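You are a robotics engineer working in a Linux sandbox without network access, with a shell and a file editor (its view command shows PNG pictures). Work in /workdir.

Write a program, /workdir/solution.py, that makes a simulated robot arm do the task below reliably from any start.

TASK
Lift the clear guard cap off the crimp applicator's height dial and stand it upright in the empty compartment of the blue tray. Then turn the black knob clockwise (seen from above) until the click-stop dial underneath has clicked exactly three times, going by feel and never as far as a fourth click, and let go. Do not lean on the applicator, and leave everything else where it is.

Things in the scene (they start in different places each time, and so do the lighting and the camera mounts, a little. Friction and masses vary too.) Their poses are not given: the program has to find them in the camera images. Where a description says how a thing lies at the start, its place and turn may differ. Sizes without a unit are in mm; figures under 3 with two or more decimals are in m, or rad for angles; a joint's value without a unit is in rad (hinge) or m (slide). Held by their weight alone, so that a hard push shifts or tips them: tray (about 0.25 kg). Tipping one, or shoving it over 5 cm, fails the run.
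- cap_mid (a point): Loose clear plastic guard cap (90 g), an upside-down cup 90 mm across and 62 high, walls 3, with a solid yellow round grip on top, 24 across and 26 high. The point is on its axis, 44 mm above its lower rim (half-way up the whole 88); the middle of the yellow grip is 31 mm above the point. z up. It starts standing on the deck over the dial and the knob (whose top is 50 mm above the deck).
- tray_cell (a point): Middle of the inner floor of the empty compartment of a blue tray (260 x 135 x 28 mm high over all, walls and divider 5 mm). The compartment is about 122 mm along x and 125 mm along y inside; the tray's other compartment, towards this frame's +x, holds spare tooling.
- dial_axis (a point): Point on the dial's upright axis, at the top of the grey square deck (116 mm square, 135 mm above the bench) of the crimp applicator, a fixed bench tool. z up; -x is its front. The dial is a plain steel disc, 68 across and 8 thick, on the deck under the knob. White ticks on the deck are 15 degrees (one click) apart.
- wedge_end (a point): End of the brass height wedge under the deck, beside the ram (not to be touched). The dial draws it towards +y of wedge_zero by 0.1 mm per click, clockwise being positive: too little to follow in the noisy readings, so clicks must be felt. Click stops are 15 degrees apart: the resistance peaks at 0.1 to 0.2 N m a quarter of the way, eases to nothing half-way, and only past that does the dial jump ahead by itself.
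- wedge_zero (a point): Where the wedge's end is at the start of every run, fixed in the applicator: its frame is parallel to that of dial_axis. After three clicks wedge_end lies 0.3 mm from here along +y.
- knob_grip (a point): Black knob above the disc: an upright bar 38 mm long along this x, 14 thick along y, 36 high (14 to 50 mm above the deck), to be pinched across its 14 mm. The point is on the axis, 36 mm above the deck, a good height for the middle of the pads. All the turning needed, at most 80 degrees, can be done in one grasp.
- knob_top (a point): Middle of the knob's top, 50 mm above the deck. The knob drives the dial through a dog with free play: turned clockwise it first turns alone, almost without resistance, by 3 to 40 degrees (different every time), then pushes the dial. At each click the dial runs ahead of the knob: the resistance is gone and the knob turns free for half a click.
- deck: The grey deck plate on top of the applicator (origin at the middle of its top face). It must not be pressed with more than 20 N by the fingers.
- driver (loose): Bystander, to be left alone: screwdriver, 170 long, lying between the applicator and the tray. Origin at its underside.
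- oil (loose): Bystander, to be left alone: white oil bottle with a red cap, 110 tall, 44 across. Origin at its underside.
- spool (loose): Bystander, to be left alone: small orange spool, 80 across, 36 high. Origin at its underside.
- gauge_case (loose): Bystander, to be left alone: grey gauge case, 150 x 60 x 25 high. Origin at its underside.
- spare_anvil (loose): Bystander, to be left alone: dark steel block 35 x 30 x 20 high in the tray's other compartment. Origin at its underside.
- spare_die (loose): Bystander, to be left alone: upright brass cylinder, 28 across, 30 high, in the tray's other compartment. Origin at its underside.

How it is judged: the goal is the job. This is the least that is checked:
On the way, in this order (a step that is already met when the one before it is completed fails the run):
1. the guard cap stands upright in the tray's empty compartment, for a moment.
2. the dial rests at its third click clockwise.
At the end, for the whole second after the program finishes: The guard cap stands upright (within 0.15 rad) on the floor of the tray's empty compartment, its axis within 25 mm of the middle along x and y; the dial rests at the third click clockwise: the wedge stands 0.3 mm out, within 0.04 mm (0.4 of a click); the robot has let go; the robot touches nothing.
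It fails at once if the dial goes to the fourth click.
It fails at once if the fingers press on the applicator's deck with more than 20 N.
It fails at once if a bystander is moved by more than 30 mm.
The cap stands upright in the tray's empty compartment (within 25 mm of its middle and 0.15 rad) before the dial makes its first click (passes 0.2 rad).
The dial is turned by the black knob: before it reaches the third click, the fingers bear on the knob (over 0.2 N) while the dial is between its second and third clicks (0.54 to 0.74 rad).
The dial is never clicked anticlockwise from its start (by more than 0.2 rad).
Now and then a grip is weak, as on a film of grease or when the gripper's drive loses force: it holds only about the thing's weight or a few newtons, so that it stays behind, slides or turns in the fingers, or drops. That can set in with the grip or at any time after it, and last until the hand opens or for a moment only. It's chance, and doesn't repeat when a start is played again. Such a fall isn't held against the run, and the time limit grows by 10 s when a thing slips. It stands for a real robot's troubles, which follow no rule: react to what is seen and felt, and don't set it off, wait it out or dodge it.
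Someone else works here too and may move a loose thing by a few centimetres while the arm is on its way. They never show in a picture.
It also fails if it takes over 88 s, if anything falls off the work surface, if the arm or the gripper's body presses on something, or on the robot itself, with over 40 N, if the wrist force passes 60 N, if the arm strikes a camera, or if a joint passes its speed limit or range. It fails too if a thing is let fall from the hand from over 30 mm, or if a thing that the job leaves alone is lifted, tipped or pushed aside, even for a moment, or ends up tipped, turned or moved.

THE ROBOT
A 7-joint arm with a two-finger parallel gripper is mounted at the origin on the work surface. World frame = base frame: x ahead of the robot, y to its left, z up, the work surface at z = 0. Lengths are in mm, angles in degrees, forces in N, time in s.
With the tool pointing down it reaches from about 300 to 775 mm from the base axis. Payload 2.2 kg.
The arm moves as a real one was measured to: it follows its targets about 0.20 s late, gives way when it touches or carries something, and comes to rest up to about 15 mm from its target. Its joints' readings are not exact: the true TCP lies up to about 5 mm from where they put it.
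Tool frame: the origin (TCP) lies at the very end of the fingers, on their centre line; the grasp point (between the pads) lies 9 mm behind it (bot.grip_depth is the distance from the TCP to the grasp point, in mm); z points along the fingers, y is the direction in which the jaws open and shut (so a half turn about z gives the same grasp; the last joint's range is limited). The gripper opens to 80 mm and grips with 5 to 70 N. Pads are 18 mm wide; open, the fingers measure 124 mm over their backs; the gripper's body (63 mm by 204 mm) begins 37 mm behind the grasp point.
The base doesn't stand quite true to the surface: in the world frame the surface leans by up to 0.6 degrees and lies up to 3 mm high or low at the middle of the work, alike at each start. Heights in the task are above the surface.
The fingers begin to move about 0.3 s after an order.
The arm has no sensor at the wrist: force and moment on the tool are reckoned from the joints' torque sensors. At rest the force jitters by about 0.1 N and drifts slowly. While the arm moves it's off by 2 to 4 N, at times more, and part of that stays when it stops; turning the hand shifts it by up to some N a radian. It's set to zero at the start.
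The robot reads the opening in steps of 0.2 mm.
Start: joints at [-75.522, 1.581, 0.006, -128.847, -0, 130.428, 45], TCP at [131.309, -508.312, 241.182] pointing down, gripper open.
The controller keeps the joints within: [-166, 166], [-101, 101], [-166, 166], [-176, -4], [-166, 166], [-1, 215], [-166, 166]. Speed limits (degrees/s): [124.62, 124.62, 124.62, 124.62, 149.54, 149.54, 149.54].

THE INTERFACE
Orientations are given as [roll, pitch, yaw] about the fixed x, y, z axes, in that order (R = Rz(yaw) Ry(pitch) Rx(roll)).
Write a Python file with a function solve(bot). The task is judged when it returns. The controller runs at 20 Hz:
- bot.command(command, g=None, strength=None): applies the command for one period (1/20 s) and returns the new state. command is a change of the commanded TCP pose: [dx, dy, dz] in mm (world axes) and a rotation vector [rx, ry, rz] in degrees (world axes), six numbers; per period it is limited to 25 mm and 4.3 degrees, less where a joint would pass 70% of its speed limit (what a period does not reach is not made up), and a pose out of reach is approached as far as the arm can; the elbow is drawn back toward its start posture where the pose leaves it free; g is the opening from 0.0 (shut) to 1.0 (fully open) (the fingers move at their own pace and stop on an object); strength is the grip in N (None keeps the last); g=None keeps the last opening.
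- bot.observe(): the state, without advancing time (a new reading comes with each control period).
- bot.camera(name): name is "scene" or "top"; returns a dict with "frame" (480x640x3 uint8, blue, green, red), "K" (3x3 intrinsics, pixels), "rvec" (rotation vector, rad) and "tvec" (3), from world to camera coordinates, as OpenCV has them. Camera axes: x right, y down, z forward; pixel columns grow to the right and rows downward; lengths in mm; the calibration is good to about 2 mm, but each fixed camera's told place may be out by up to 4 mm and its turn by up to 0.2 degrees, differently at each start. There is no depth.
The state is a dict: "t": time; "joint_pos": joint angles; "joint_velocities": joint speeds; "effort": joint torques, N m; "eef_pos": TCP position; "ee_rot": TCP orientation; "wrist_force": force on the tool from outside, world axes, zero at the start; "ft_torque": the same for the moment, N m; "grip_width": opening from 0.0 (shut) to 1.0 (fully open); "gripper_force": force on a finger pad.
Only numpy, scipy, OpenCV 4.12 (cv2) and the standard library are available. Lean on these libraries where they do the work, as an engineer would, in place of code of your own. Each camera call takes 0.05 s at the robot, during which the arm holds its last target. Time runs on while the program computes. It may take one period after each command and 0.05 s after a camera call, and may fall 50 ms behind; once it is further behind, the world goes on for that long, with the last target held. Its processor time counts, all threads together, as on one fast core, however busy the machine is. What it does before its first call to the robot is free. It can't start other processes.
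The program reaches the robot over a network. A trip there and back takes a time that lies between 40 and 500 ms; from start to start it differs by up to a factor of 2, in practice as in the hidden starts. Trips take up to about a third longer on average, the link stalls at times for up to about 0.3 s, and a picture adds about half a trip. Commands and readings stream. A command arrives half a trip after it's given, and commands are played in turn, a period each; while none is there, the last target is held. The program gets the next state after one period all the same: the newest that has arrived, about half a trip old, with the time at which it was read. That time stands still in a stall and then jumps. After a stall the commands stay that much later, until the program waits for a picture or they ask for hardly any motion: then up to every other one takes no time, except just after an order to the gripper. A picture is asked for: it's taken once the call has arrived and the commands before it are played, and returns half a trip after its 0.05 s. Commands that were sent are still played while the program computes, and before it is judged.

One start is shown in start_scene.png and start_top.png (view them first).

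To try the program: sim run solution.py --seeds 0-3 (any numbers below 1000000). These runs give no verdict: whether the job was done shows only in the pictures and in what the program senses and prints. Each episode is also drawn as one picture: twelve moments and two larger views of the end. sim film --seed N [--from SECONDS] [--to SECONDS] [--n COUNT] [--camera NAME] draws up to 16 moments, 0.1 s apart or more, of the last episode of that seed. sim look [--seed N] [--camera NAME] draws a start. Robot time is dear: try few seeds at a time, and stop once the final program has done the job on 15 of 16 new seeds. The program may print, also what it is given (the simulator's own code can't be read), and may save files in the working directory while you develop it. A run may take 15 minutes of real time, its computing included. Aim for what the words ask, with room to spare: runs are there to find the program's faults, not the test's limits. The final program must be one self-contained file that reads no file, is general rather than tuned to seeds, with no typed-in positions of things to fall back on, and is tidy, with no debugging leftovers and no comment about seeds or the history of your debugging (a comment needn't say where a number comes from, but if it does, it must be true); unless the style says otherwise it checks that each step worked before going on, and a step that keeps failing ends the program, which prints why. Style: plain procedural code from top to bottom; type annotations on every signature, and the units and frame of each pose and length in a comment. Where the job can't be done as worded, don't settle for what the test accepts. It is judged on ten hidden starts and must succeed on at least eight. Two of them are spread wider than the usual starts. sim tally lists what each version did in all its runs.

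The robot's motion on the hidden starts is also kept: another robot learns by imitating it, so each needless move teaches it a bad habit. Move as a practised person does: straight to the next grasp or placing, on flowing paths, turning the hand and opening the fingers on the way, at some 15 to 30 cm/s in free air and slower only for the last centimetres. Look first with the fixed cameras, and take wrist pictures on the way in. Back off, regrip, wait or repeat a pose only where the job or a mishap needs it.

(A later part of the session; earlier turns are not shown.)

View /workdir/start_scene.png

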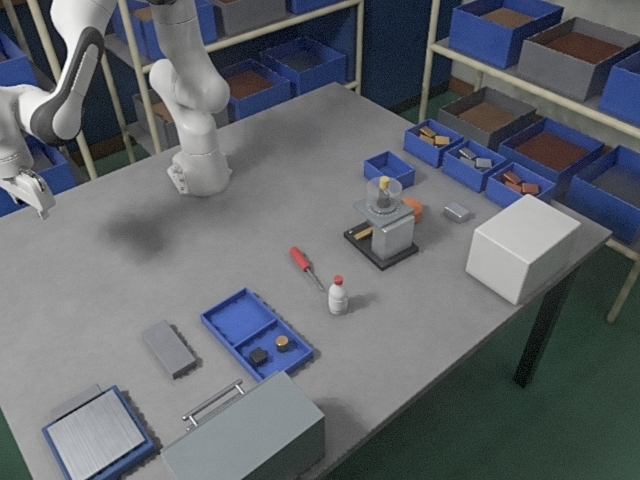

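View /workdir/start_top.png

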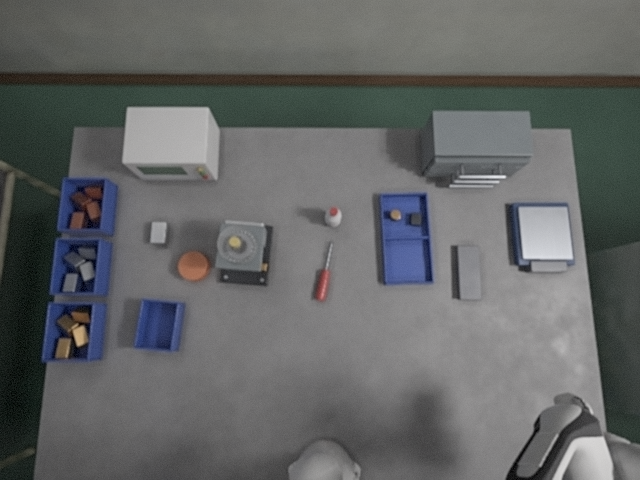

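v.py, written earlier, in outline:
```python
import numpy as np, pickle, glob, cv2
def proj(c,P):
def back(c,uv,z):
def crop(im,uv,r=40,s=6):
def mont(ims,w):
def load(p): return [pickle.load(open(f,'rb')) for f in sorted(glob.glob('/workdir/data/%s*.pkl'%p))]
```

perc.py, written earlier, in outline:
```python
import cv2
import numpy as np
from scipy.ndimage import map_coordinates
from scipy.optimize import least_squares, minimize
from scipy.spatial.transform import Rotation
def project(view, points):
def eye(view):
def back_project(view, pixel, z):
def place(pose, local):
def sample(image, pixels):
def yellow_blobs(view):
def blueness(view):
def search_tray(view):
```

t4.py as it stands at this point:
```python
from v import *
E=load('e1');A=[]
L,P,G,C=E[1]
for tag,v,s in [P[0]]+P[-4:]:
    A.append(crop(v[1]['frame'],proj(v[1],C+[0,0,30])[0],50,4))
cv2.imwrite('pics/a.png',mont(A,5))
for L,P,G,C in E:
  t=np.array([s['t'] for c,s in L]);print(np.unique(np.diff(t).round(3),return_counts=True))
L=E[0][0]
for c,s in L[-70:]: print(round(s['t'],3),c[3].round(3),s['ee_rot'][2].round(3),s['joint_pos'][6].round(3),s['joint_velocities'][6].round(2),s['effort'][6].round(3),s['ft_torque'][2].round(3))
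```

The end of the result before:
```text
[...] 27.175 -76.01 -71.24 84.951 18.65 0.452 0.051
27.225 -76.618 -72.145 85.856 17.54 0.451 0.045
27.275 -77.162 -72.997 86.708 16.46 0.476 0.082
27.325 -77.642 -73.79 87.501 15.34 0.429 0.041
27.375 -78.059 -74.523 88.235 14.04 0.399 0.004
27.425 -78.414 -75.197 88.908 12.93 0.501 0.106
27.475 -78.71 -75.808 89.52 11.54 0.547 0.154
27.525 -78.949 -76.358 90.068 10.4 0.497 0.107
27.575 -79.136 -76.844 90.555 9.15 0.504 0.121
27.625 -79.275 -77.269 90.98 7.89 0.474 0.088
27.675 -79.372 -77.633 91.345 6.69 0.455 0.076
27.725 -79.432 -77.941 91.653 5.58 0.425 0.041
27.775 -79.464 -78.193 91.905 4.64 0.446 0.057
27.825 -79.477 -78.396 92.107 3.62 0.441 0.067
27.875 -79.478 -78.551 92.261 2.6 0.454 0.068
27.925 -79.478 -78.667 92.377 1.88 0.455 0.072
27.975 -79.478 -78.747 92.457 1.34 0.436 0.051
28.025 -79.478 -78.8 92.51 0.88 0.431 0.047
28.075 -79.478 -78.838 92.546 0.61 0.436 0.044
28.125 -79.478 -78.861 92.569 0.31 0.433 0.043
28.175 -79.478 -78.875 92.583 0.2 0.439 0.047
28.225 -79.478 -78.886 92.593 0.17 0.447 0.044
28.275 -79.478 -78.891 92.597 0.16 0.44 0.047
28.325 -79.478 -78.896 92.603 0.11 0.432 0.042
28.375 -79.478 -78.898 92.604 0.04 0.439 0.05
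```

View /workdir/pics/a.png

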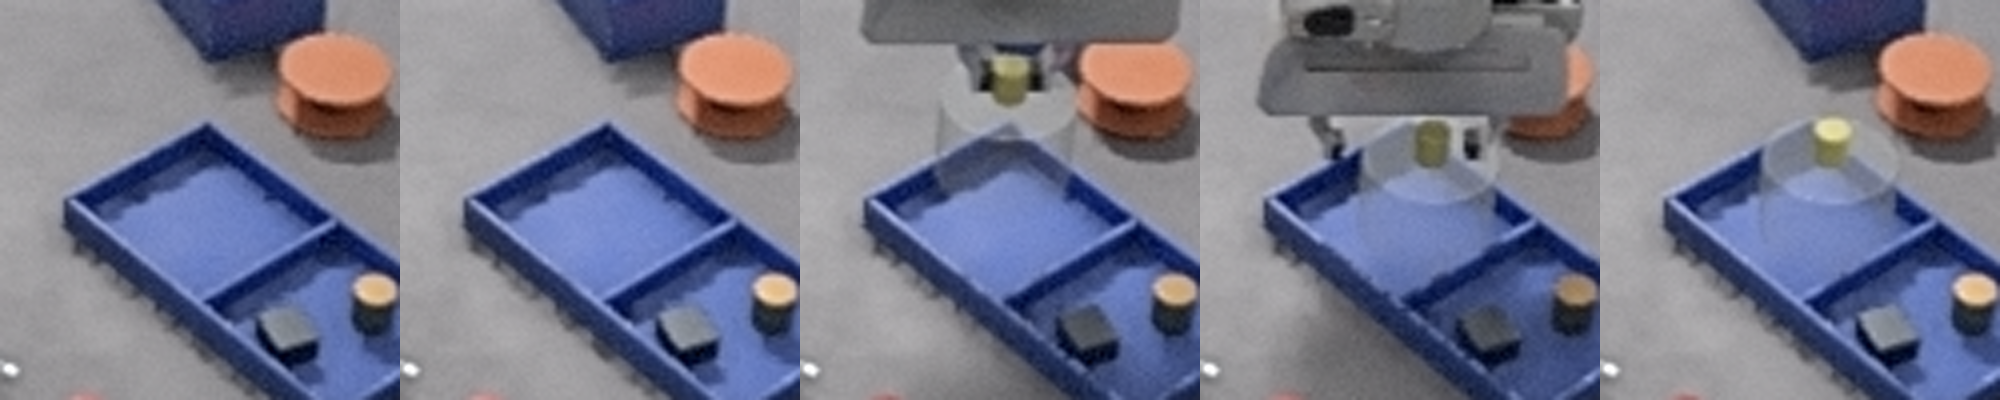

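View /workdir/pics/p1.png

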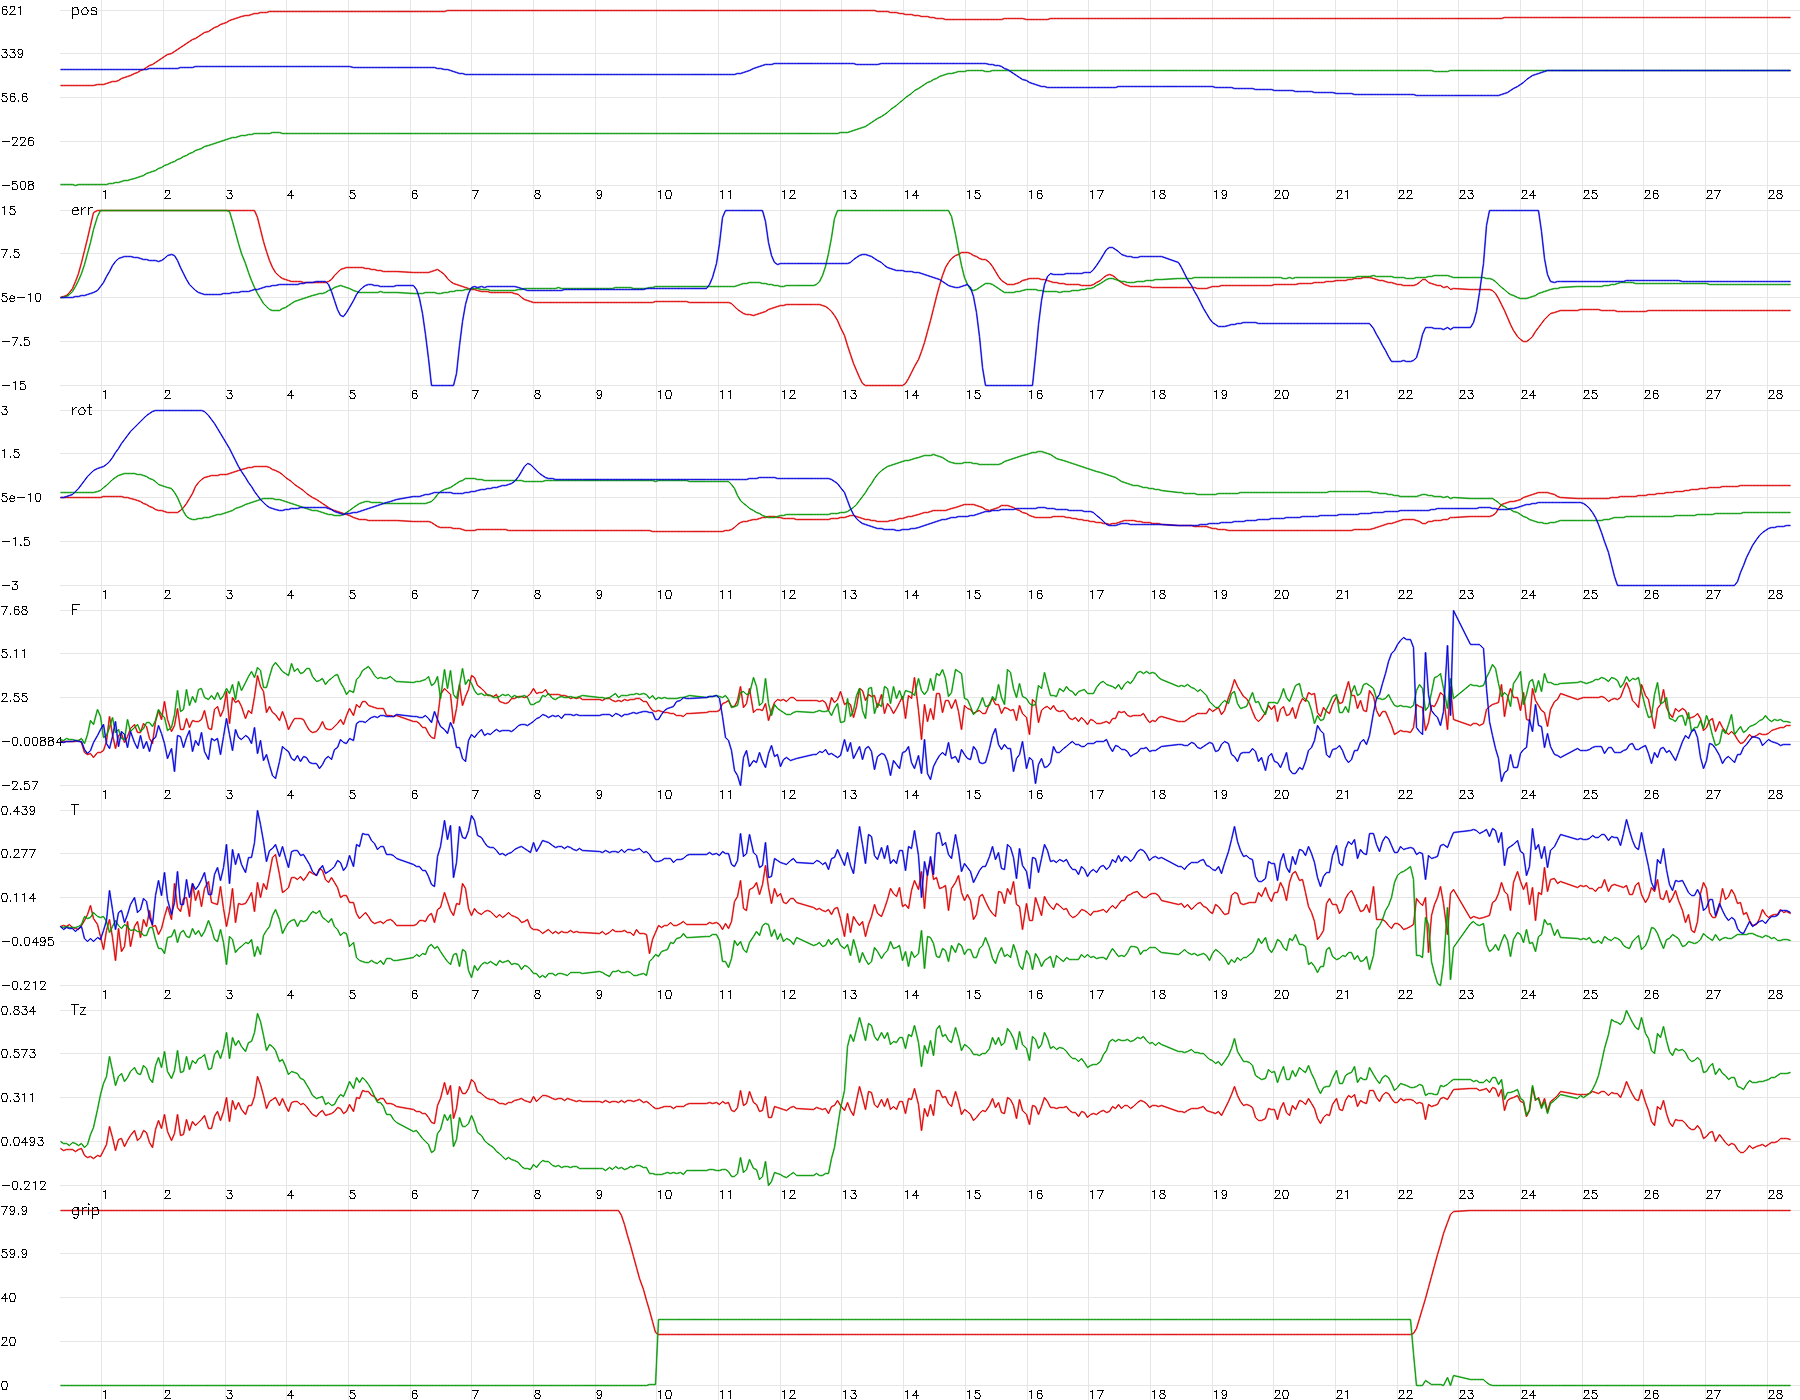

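```bash
cd /workdir; cat >> perc.py <<'E'

def box(hx, hy, z0, z1):
    return np.array([[x, y, z] for x in (-hx, hx) for y in (-hy, hy) for z in (z0, z1)], float)
def drum(r, z0, z1):
    a = np.linspace(0, 2 * np.pi, 24, endpoint=False)
    return np.array([[r * np.cos(t), r * np.sin(t), z] for t in a for z in (z0, z1)])
KNOB_PARTS = [drum(34,143,143), drum(18,143,149), box(19,7,149,185), box(19,7,185,185), box(17,2,185,185)]
def knob_misfit(pose, view, corner, patch, weight, show=False):
    n=len(patch)
    labels = np.zeros((4*n,4*n),np.uint8)
    for k, part in enumerate(KNOB_PARTS):
        pix = (project(view, place(pose, part)) - corner + 0.5) * 4 - 0.5
        cv2.fillConvexPoly(labels, cv2.convexHull(np.round(pix*16).astype(np.int32)), k+1, shift=4)
    layers = [cv2.GaussianBlur(cv2.resize((labels==k).astype(np.float32),(n,n),interpolation=cv2.INTER_AREA),(0,0),0.8) for k in range(6)]
    A=np.stack(layers,-1)[weight].astype(float); b=patch[weight]
    sh=np.linalg.solve(A.T@A+1e-3*np.eye(6),A.T@b)
    if show: return np.stack(layers,-1)@sh,sh
    return np.mean((A@sh-b)**2)/b.var()
def fit_knob(view, near):
    n=44
    corner=np.round(project(view,[*near[:2],160])).astype(int)-n//2
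    patch=np.sqrt(cv2.cvtColor(view['frame'],cv2.COLOR_BGR2GRAY)[corner[1]:corner[1]+n,corner[0]:corner[0]+n].astype(float))
    mask=np.zeros((n,n),np.uint8)
    cv2.fillConvexPoly(mask,cv2.convexHull(np.round(project(view,place([*near[:2],0],np.vstack([drum(38,143,143),drum(30,185,190)])))-corner).astype(np.int32)),1)
    args=(view,corner,patch,mask>0)
    _,x,y=min((knob_misfit([x,y,0],*args),x,y) for x in near[0]+np.arange(-8,9,4) for y in near[1]+np.arange(-8,9,4))
    _,a=min((knob_misfit([x,y,a],*args),a) for a in range(-90,90,15))
    s=np.array([x,y,a])
    r=minimize(knob_misfit,s,args,method='Nelder-Mead',options=dict(initial_simplex=s+np.vstack([np.zeros(3),np.diag([3,3,10])]),xatol=.3,fatol=1e-3))
    return r.x,r.fun,args
E
cat > t5.py <<'E'
from v import *
from perc import *
import time
E=load('e1');A=[]
for L,P,G,C in E[:2]:
  for tag,v,s in P[-3:]:
    for c in v:
      t=time.time();p,f,args=fit_knob(c,G);im,sh=knob_misfit(p,*args,True);print(tag,(p-[G[0],G[1],0]).round(1),round(f,3),(sh**2).round(),round(time.time()-t,3))
      A+= [cv2.resize((x**2).clip(0,255).astype(np.uint8),None,fx=6,fy=6,interpolation=cv2.INTER_CUBIC) for x in (args[2],im)]
cv2.imwrite('pics/a.png',mont(A[:4]+A[12:16],4))
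E
python3 t5.py
```

View /workdir/pics/a.png

```text
overtray [  2.2  -2.3 -50.2] 0.198 [119. 134.  15.  32.  92. 164.] 0.083
overtray [ -5.3  -5.9 -50.2] 0.249 [144. 103.  70.  37. 167.  50.] 0.056
released [  2.2  -2.4 -52.8] 0.192 [120. 134.  16.  30.  91. 166.] 0.046
released [ -5.4  -5.9 -50.1] 0.248 [144. 104.  70.  36. 169.  52.] 0.046
up [  1.9  -2.3 -54.4] 0.2 [117. 132.  15.  30.  89. 162.] 0.048
up [ -5.2  -5.8 -49.4] 0.255 [141. 102.  69.  36. 160.  50.] 0.054
overtray [-2.6  4.4 -2.7] 0.1 [100. 117.  33.  33.  57. 186.] 0.072
overtray [  2.   -2.1 -11. ] 0.175 [142. 191.  57.  29. 100. 187.] 0.062
released [-3.1  4.4 -2.9] 0.118 [103. 115.  36.  39.  57. 206.] 0.054
released [  2.   -2.  -10.4] 0.172 [137. 193.  59.  30. 101. 210.] 0.054
up [-2.5  4.3 -3.3] 0.082 [ 99. 125.  34.  43.  51. 177.] 0.068
up [  1.9  -2.1 -12.8] 0.167 [151. 203.  57.  30. 108. 169.] 0.067
```

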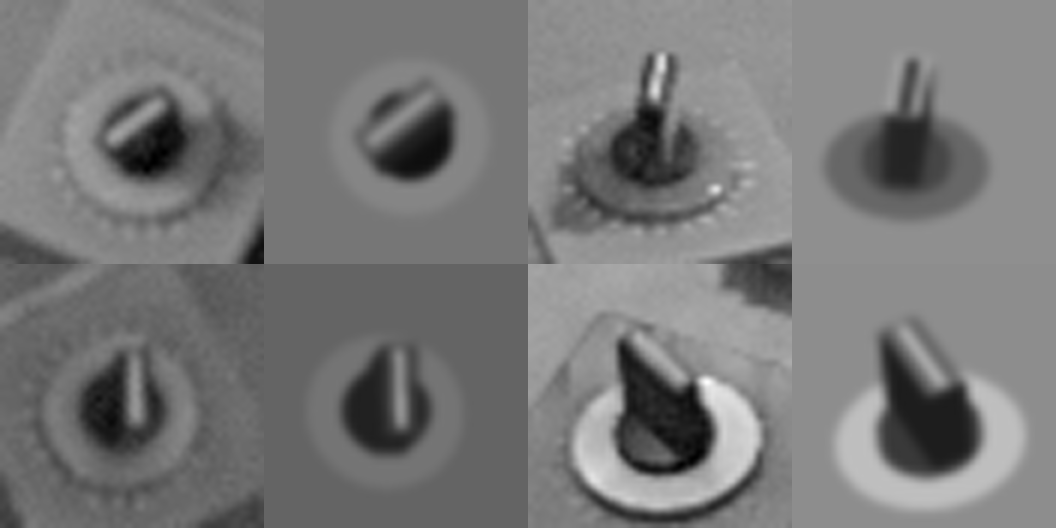

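```bash
cd /workdir; cat > wrap.txt <<'E'

import pickle as _p, time as _t
_solve = solve
class _Rec:
    def __init__(s, bot): s.b=bot; s.L=[]; s.P=[]; s.grip_depth=bot.grip_depth
    def observe(s): return s.b.observe()
    def command(s, c, g=None, strength=None):
        r=s.b.command(c,g,strength); s.L.append((np.array(c,float),g,strength,r)); return r
    def camera(s, n):
        v=s.b.camera(n); s.P.append((n,len(s.L),v,s.b.observe())); return v
def solve(bot):
    r=_Rec(bot)
    try:
        _solve(r)
        AFTER
    finally:
        f='/workdir/data/TAG_%d.pkl'%_t.time_ns(); print(f[14:]); _p.dump((r.L,r.P),open(f,'wb'))
E
cat perc.py > e2b.py; cat >> e2b.py <<'E'
from scipy.ndimage import uniform_filter1d
def solve(bot):
    t,s=bot.camera('top'),bot.camera('scene')
    a,b=yellow_blobs(t),yellow_blobs(s)
    _,i,j=min((np.linalg.norm(back_project(t,p[0],210)-back_project(s,q[0],210)),i,j) for i,p in enumerate(a) for j,q in enumerate(b))
    G=.6*back_project(t,a[i][0],210)+.4*back_project(s,b[j][0],210)
    r=search_tray(t);C=place(r[1:],[-63.75,0,0])
    st=bot.observe();cmd=np.array([*st['eef_pos'],st['ee_rot'][2]])
    def step(n,g=None,f=None):
        d=n-cmd;cmd[:]=n;return bot.command([*d[:3],0,0,d[3]],g,f)
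    def glide(legs,g=None):
        pts=[cmd.copy()]*5
        for goal,v in legs:
            d=np.array(goal)-pts[-1];n=int(np.ceil(20*max(np.linalg.norm(d[:3])/v,abs(d[3])/70)));pts+=list(np.linspace(pts[-1],goal,n+1)[1:])
        pts=np.array(pts+[pts[-1]]*4)
        for k in range(2): pts=uniform_filter1d(pts,5,axis=0,mode='nearest')
        for p in pts[1:]: step(p,g)
    def hold(T,g=None,f=None):
        for k in range(int(T*20)): s=step(cmd.copy(),g,f)
        return s
    az=lambda p:np.degrees(np.arctan2(p[1],p[0]))
    y=az(G)
    glide([([*G[:2],258,y],280)],.7);bot.camera('scene');glide([([*G[:2],207,y],100)])
    s=hold(.8,0,40);print('grasp',(s['eef_pos']-G).round(1),s['grip_width']*80,s['gripper_force'])
    ty=r[3]+90;m=G+(C-G)*.0
    glide([([*G[:2],290,y],200),([*C[:2],290,ty],280),([*C[:2],130,ty],250)]);bot.camera('scene')
    glide([([*C[:2],77,ty],80)]);s=hold(.3);print('put',(s['eef_pos']-C).round(1),s['grip_width']*80)
    hold(.05,.65);t,s=bot.camera('top'),bot.camera('scene')
    p,f,_=fit_knob(t,G);q,h,_=fit_knob(s,G);print(p,f,q,h);K=.6*p+.4*q
    ky=p[2]+2;j7=45+az(K)-ky
    if j7>75: ky+=180
    hold(.2)
    glide([([*C[:2],235,ty],250),([*K[:2],235,ky],280),([*K[:2],163,ky],90)])
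    s=hold(.3);print('at',(s['eef_pos']-[*K[:2],0]).round(1),s['joint_pos'].round())
    mode=int(G[0]*1000)%1
    s=hold(1.2,0,FORCE);print('gripped',(s['eef_pos']-[*K[:2],0]).round(1),s['grip_width']*80,s['gripper_force'])
    for k in range(int(72/SPEED*20)): step(cmd+[0,0,0,-SPEED/20])
    hold(.6);hold(.6,.65);glide([(cmd+[0,0,70,0],200),([350,-400,300,cmd[3]-50],280)]);bot.camera('top');bot.camera('scene')
E
mk(){ (sed "s/FORCE/$1/;s/SPEED/$2/g" e2b.py; sed "s/TAG/$3/;s/AFTER/pass/" wrap.txt) > e2.py; }
mk 40 12 e2a; sim run e2.py --seeds 1-3
```

```text
seed 1: ran (25.38 s, 0.12 s of it while the program computed)
  peaks (forces smoothed over 0.04 s; joint_speed as a share of its limit): {'wrist_N': 6.58, 'joint_speed': 0.29}
  printed:
    grasp [-0.5 -1.5 -5.2] 23.04 39.9987045245507
    put [-2.5 -2.4 75.4] 23.04
    [ 613.19036294 -170.13481341   -2.97796782] 0.09395877470628852 [ 618.31015922 -176.70508989  -10.8225335 ] 0.17011147736101973
    at [ -2.7  -0.4 162.1] [  -7.   26.   -9. -106.    5.  131.   26.]
    gripped [ -2.3  -8.  160.8] 13.897142857142857 39.51846957206726
    e2a_1799222540640030830.pkl
seed 2: ran (27.31 s, 0.17 s of it while the program computed)
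  peaks (forces smoothed over 0.04 s; joint_speed as a share of its limit): {'wrist_N': 4.45, 'joint_speed': 0.46}
  printed:
    grasp [-0.1 -1.1 -5.2] 23.04 39.97976902406663
    put [-2.8  1.9 76.9] 23.04
    [579.95319144 145.25650363 -53.39882524] 0.1923051463922336 [572.84735036 141.31990486 -50.24383361] 0.2509854183290309
    at [ -2.6   0.5 162.5] [   5.   20.   10. -117.   -4.  135.  -66.]
    gripped [ -1.9  -0.9 161.5] 13.714285714285715 39.84596014022827
    e2a_1799222544019607051.pkl
seed 3: ran (25.28 s, 0.14 s of it while the program computed)
  peaks (forces smoothed over 0.04 s; joint_speed as a share of its limit): {'wrist_N': 5.69, 'joint_speed': 0.23}
  printed:
    grasp [-0.4 -0.  -4.2] 23.04 39.97889880090952
    put [-2.8 -2.2 75.8] 23.04
    [ 554.63332902 -124.44263955   -9.36681414] 0.3410141724547874 [ 554.4989924  -122.79648868  -11.42505802] 0.28733925011968897
    at [ -1.3  -1.6 162.7] [  -3.   16.  -10. -122.    3.  137.   37.]
    gripped [ -0.8  -1.6 162. ] 13.714285714285715 39.77705240249634
    e2a_1799222541148769340.pkl
seed 1 drawn, picture: /workdir/pics/film_18_1.png
seed 2 drawn, picture: /workdir/pics/film_18_2.png
seed 3 drawn, picture: /workdir/pics/film_18_3.png
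3 run
```

```bash
cd /workdir; cat > t6.py <<'E'
from v import *
import sys
for n,(L,P) in enumerate(load(sys.argv[1])):
  c=np.array([l[0] for l in L]);i=np.where((abs(c[:,:3]).sum(1)==0)&(c[:,5]<0))[0];i=i[i>200];a,b=i[0]-20,i[-1]+12
  S=[l[3] for l in L[a:b]];g=lambda k:np.array([s[k] for s in S]);t=g('t');q=g('joint_pos')[:,6];u=-np.cumsum(c[a:b,5])
  v=np.r_[0,np.diff(q)]/.05
  e=u-(q-q[0]);m=np.median(e);vm=np.median(v)
  cv2.imwrite('pics/p%d.png'%n,plot(t,[('q7',q),('e',np.clip(e,m-.6,m+.6)),('v',np.clip(np.c_[v,g('joint_velocities')[:,6]],vm-3,vm+3)),('Tz',g('ft_torque')[:,2]),('F',g('wrist_force')),('pos',g('eef_pos')-g('eef_pos')[0]),('w',np.clip(g('grip_width')*80,13,17)),('gf',np.clip(g('gripper_force'),np.median(g('gripper_force'))-4,99))],H=170))
E
python3 t6.py e2a
```

View /workdir/pics/p0.png

View /workdir/pics/p1.png

View /workdir/pics/p2.png

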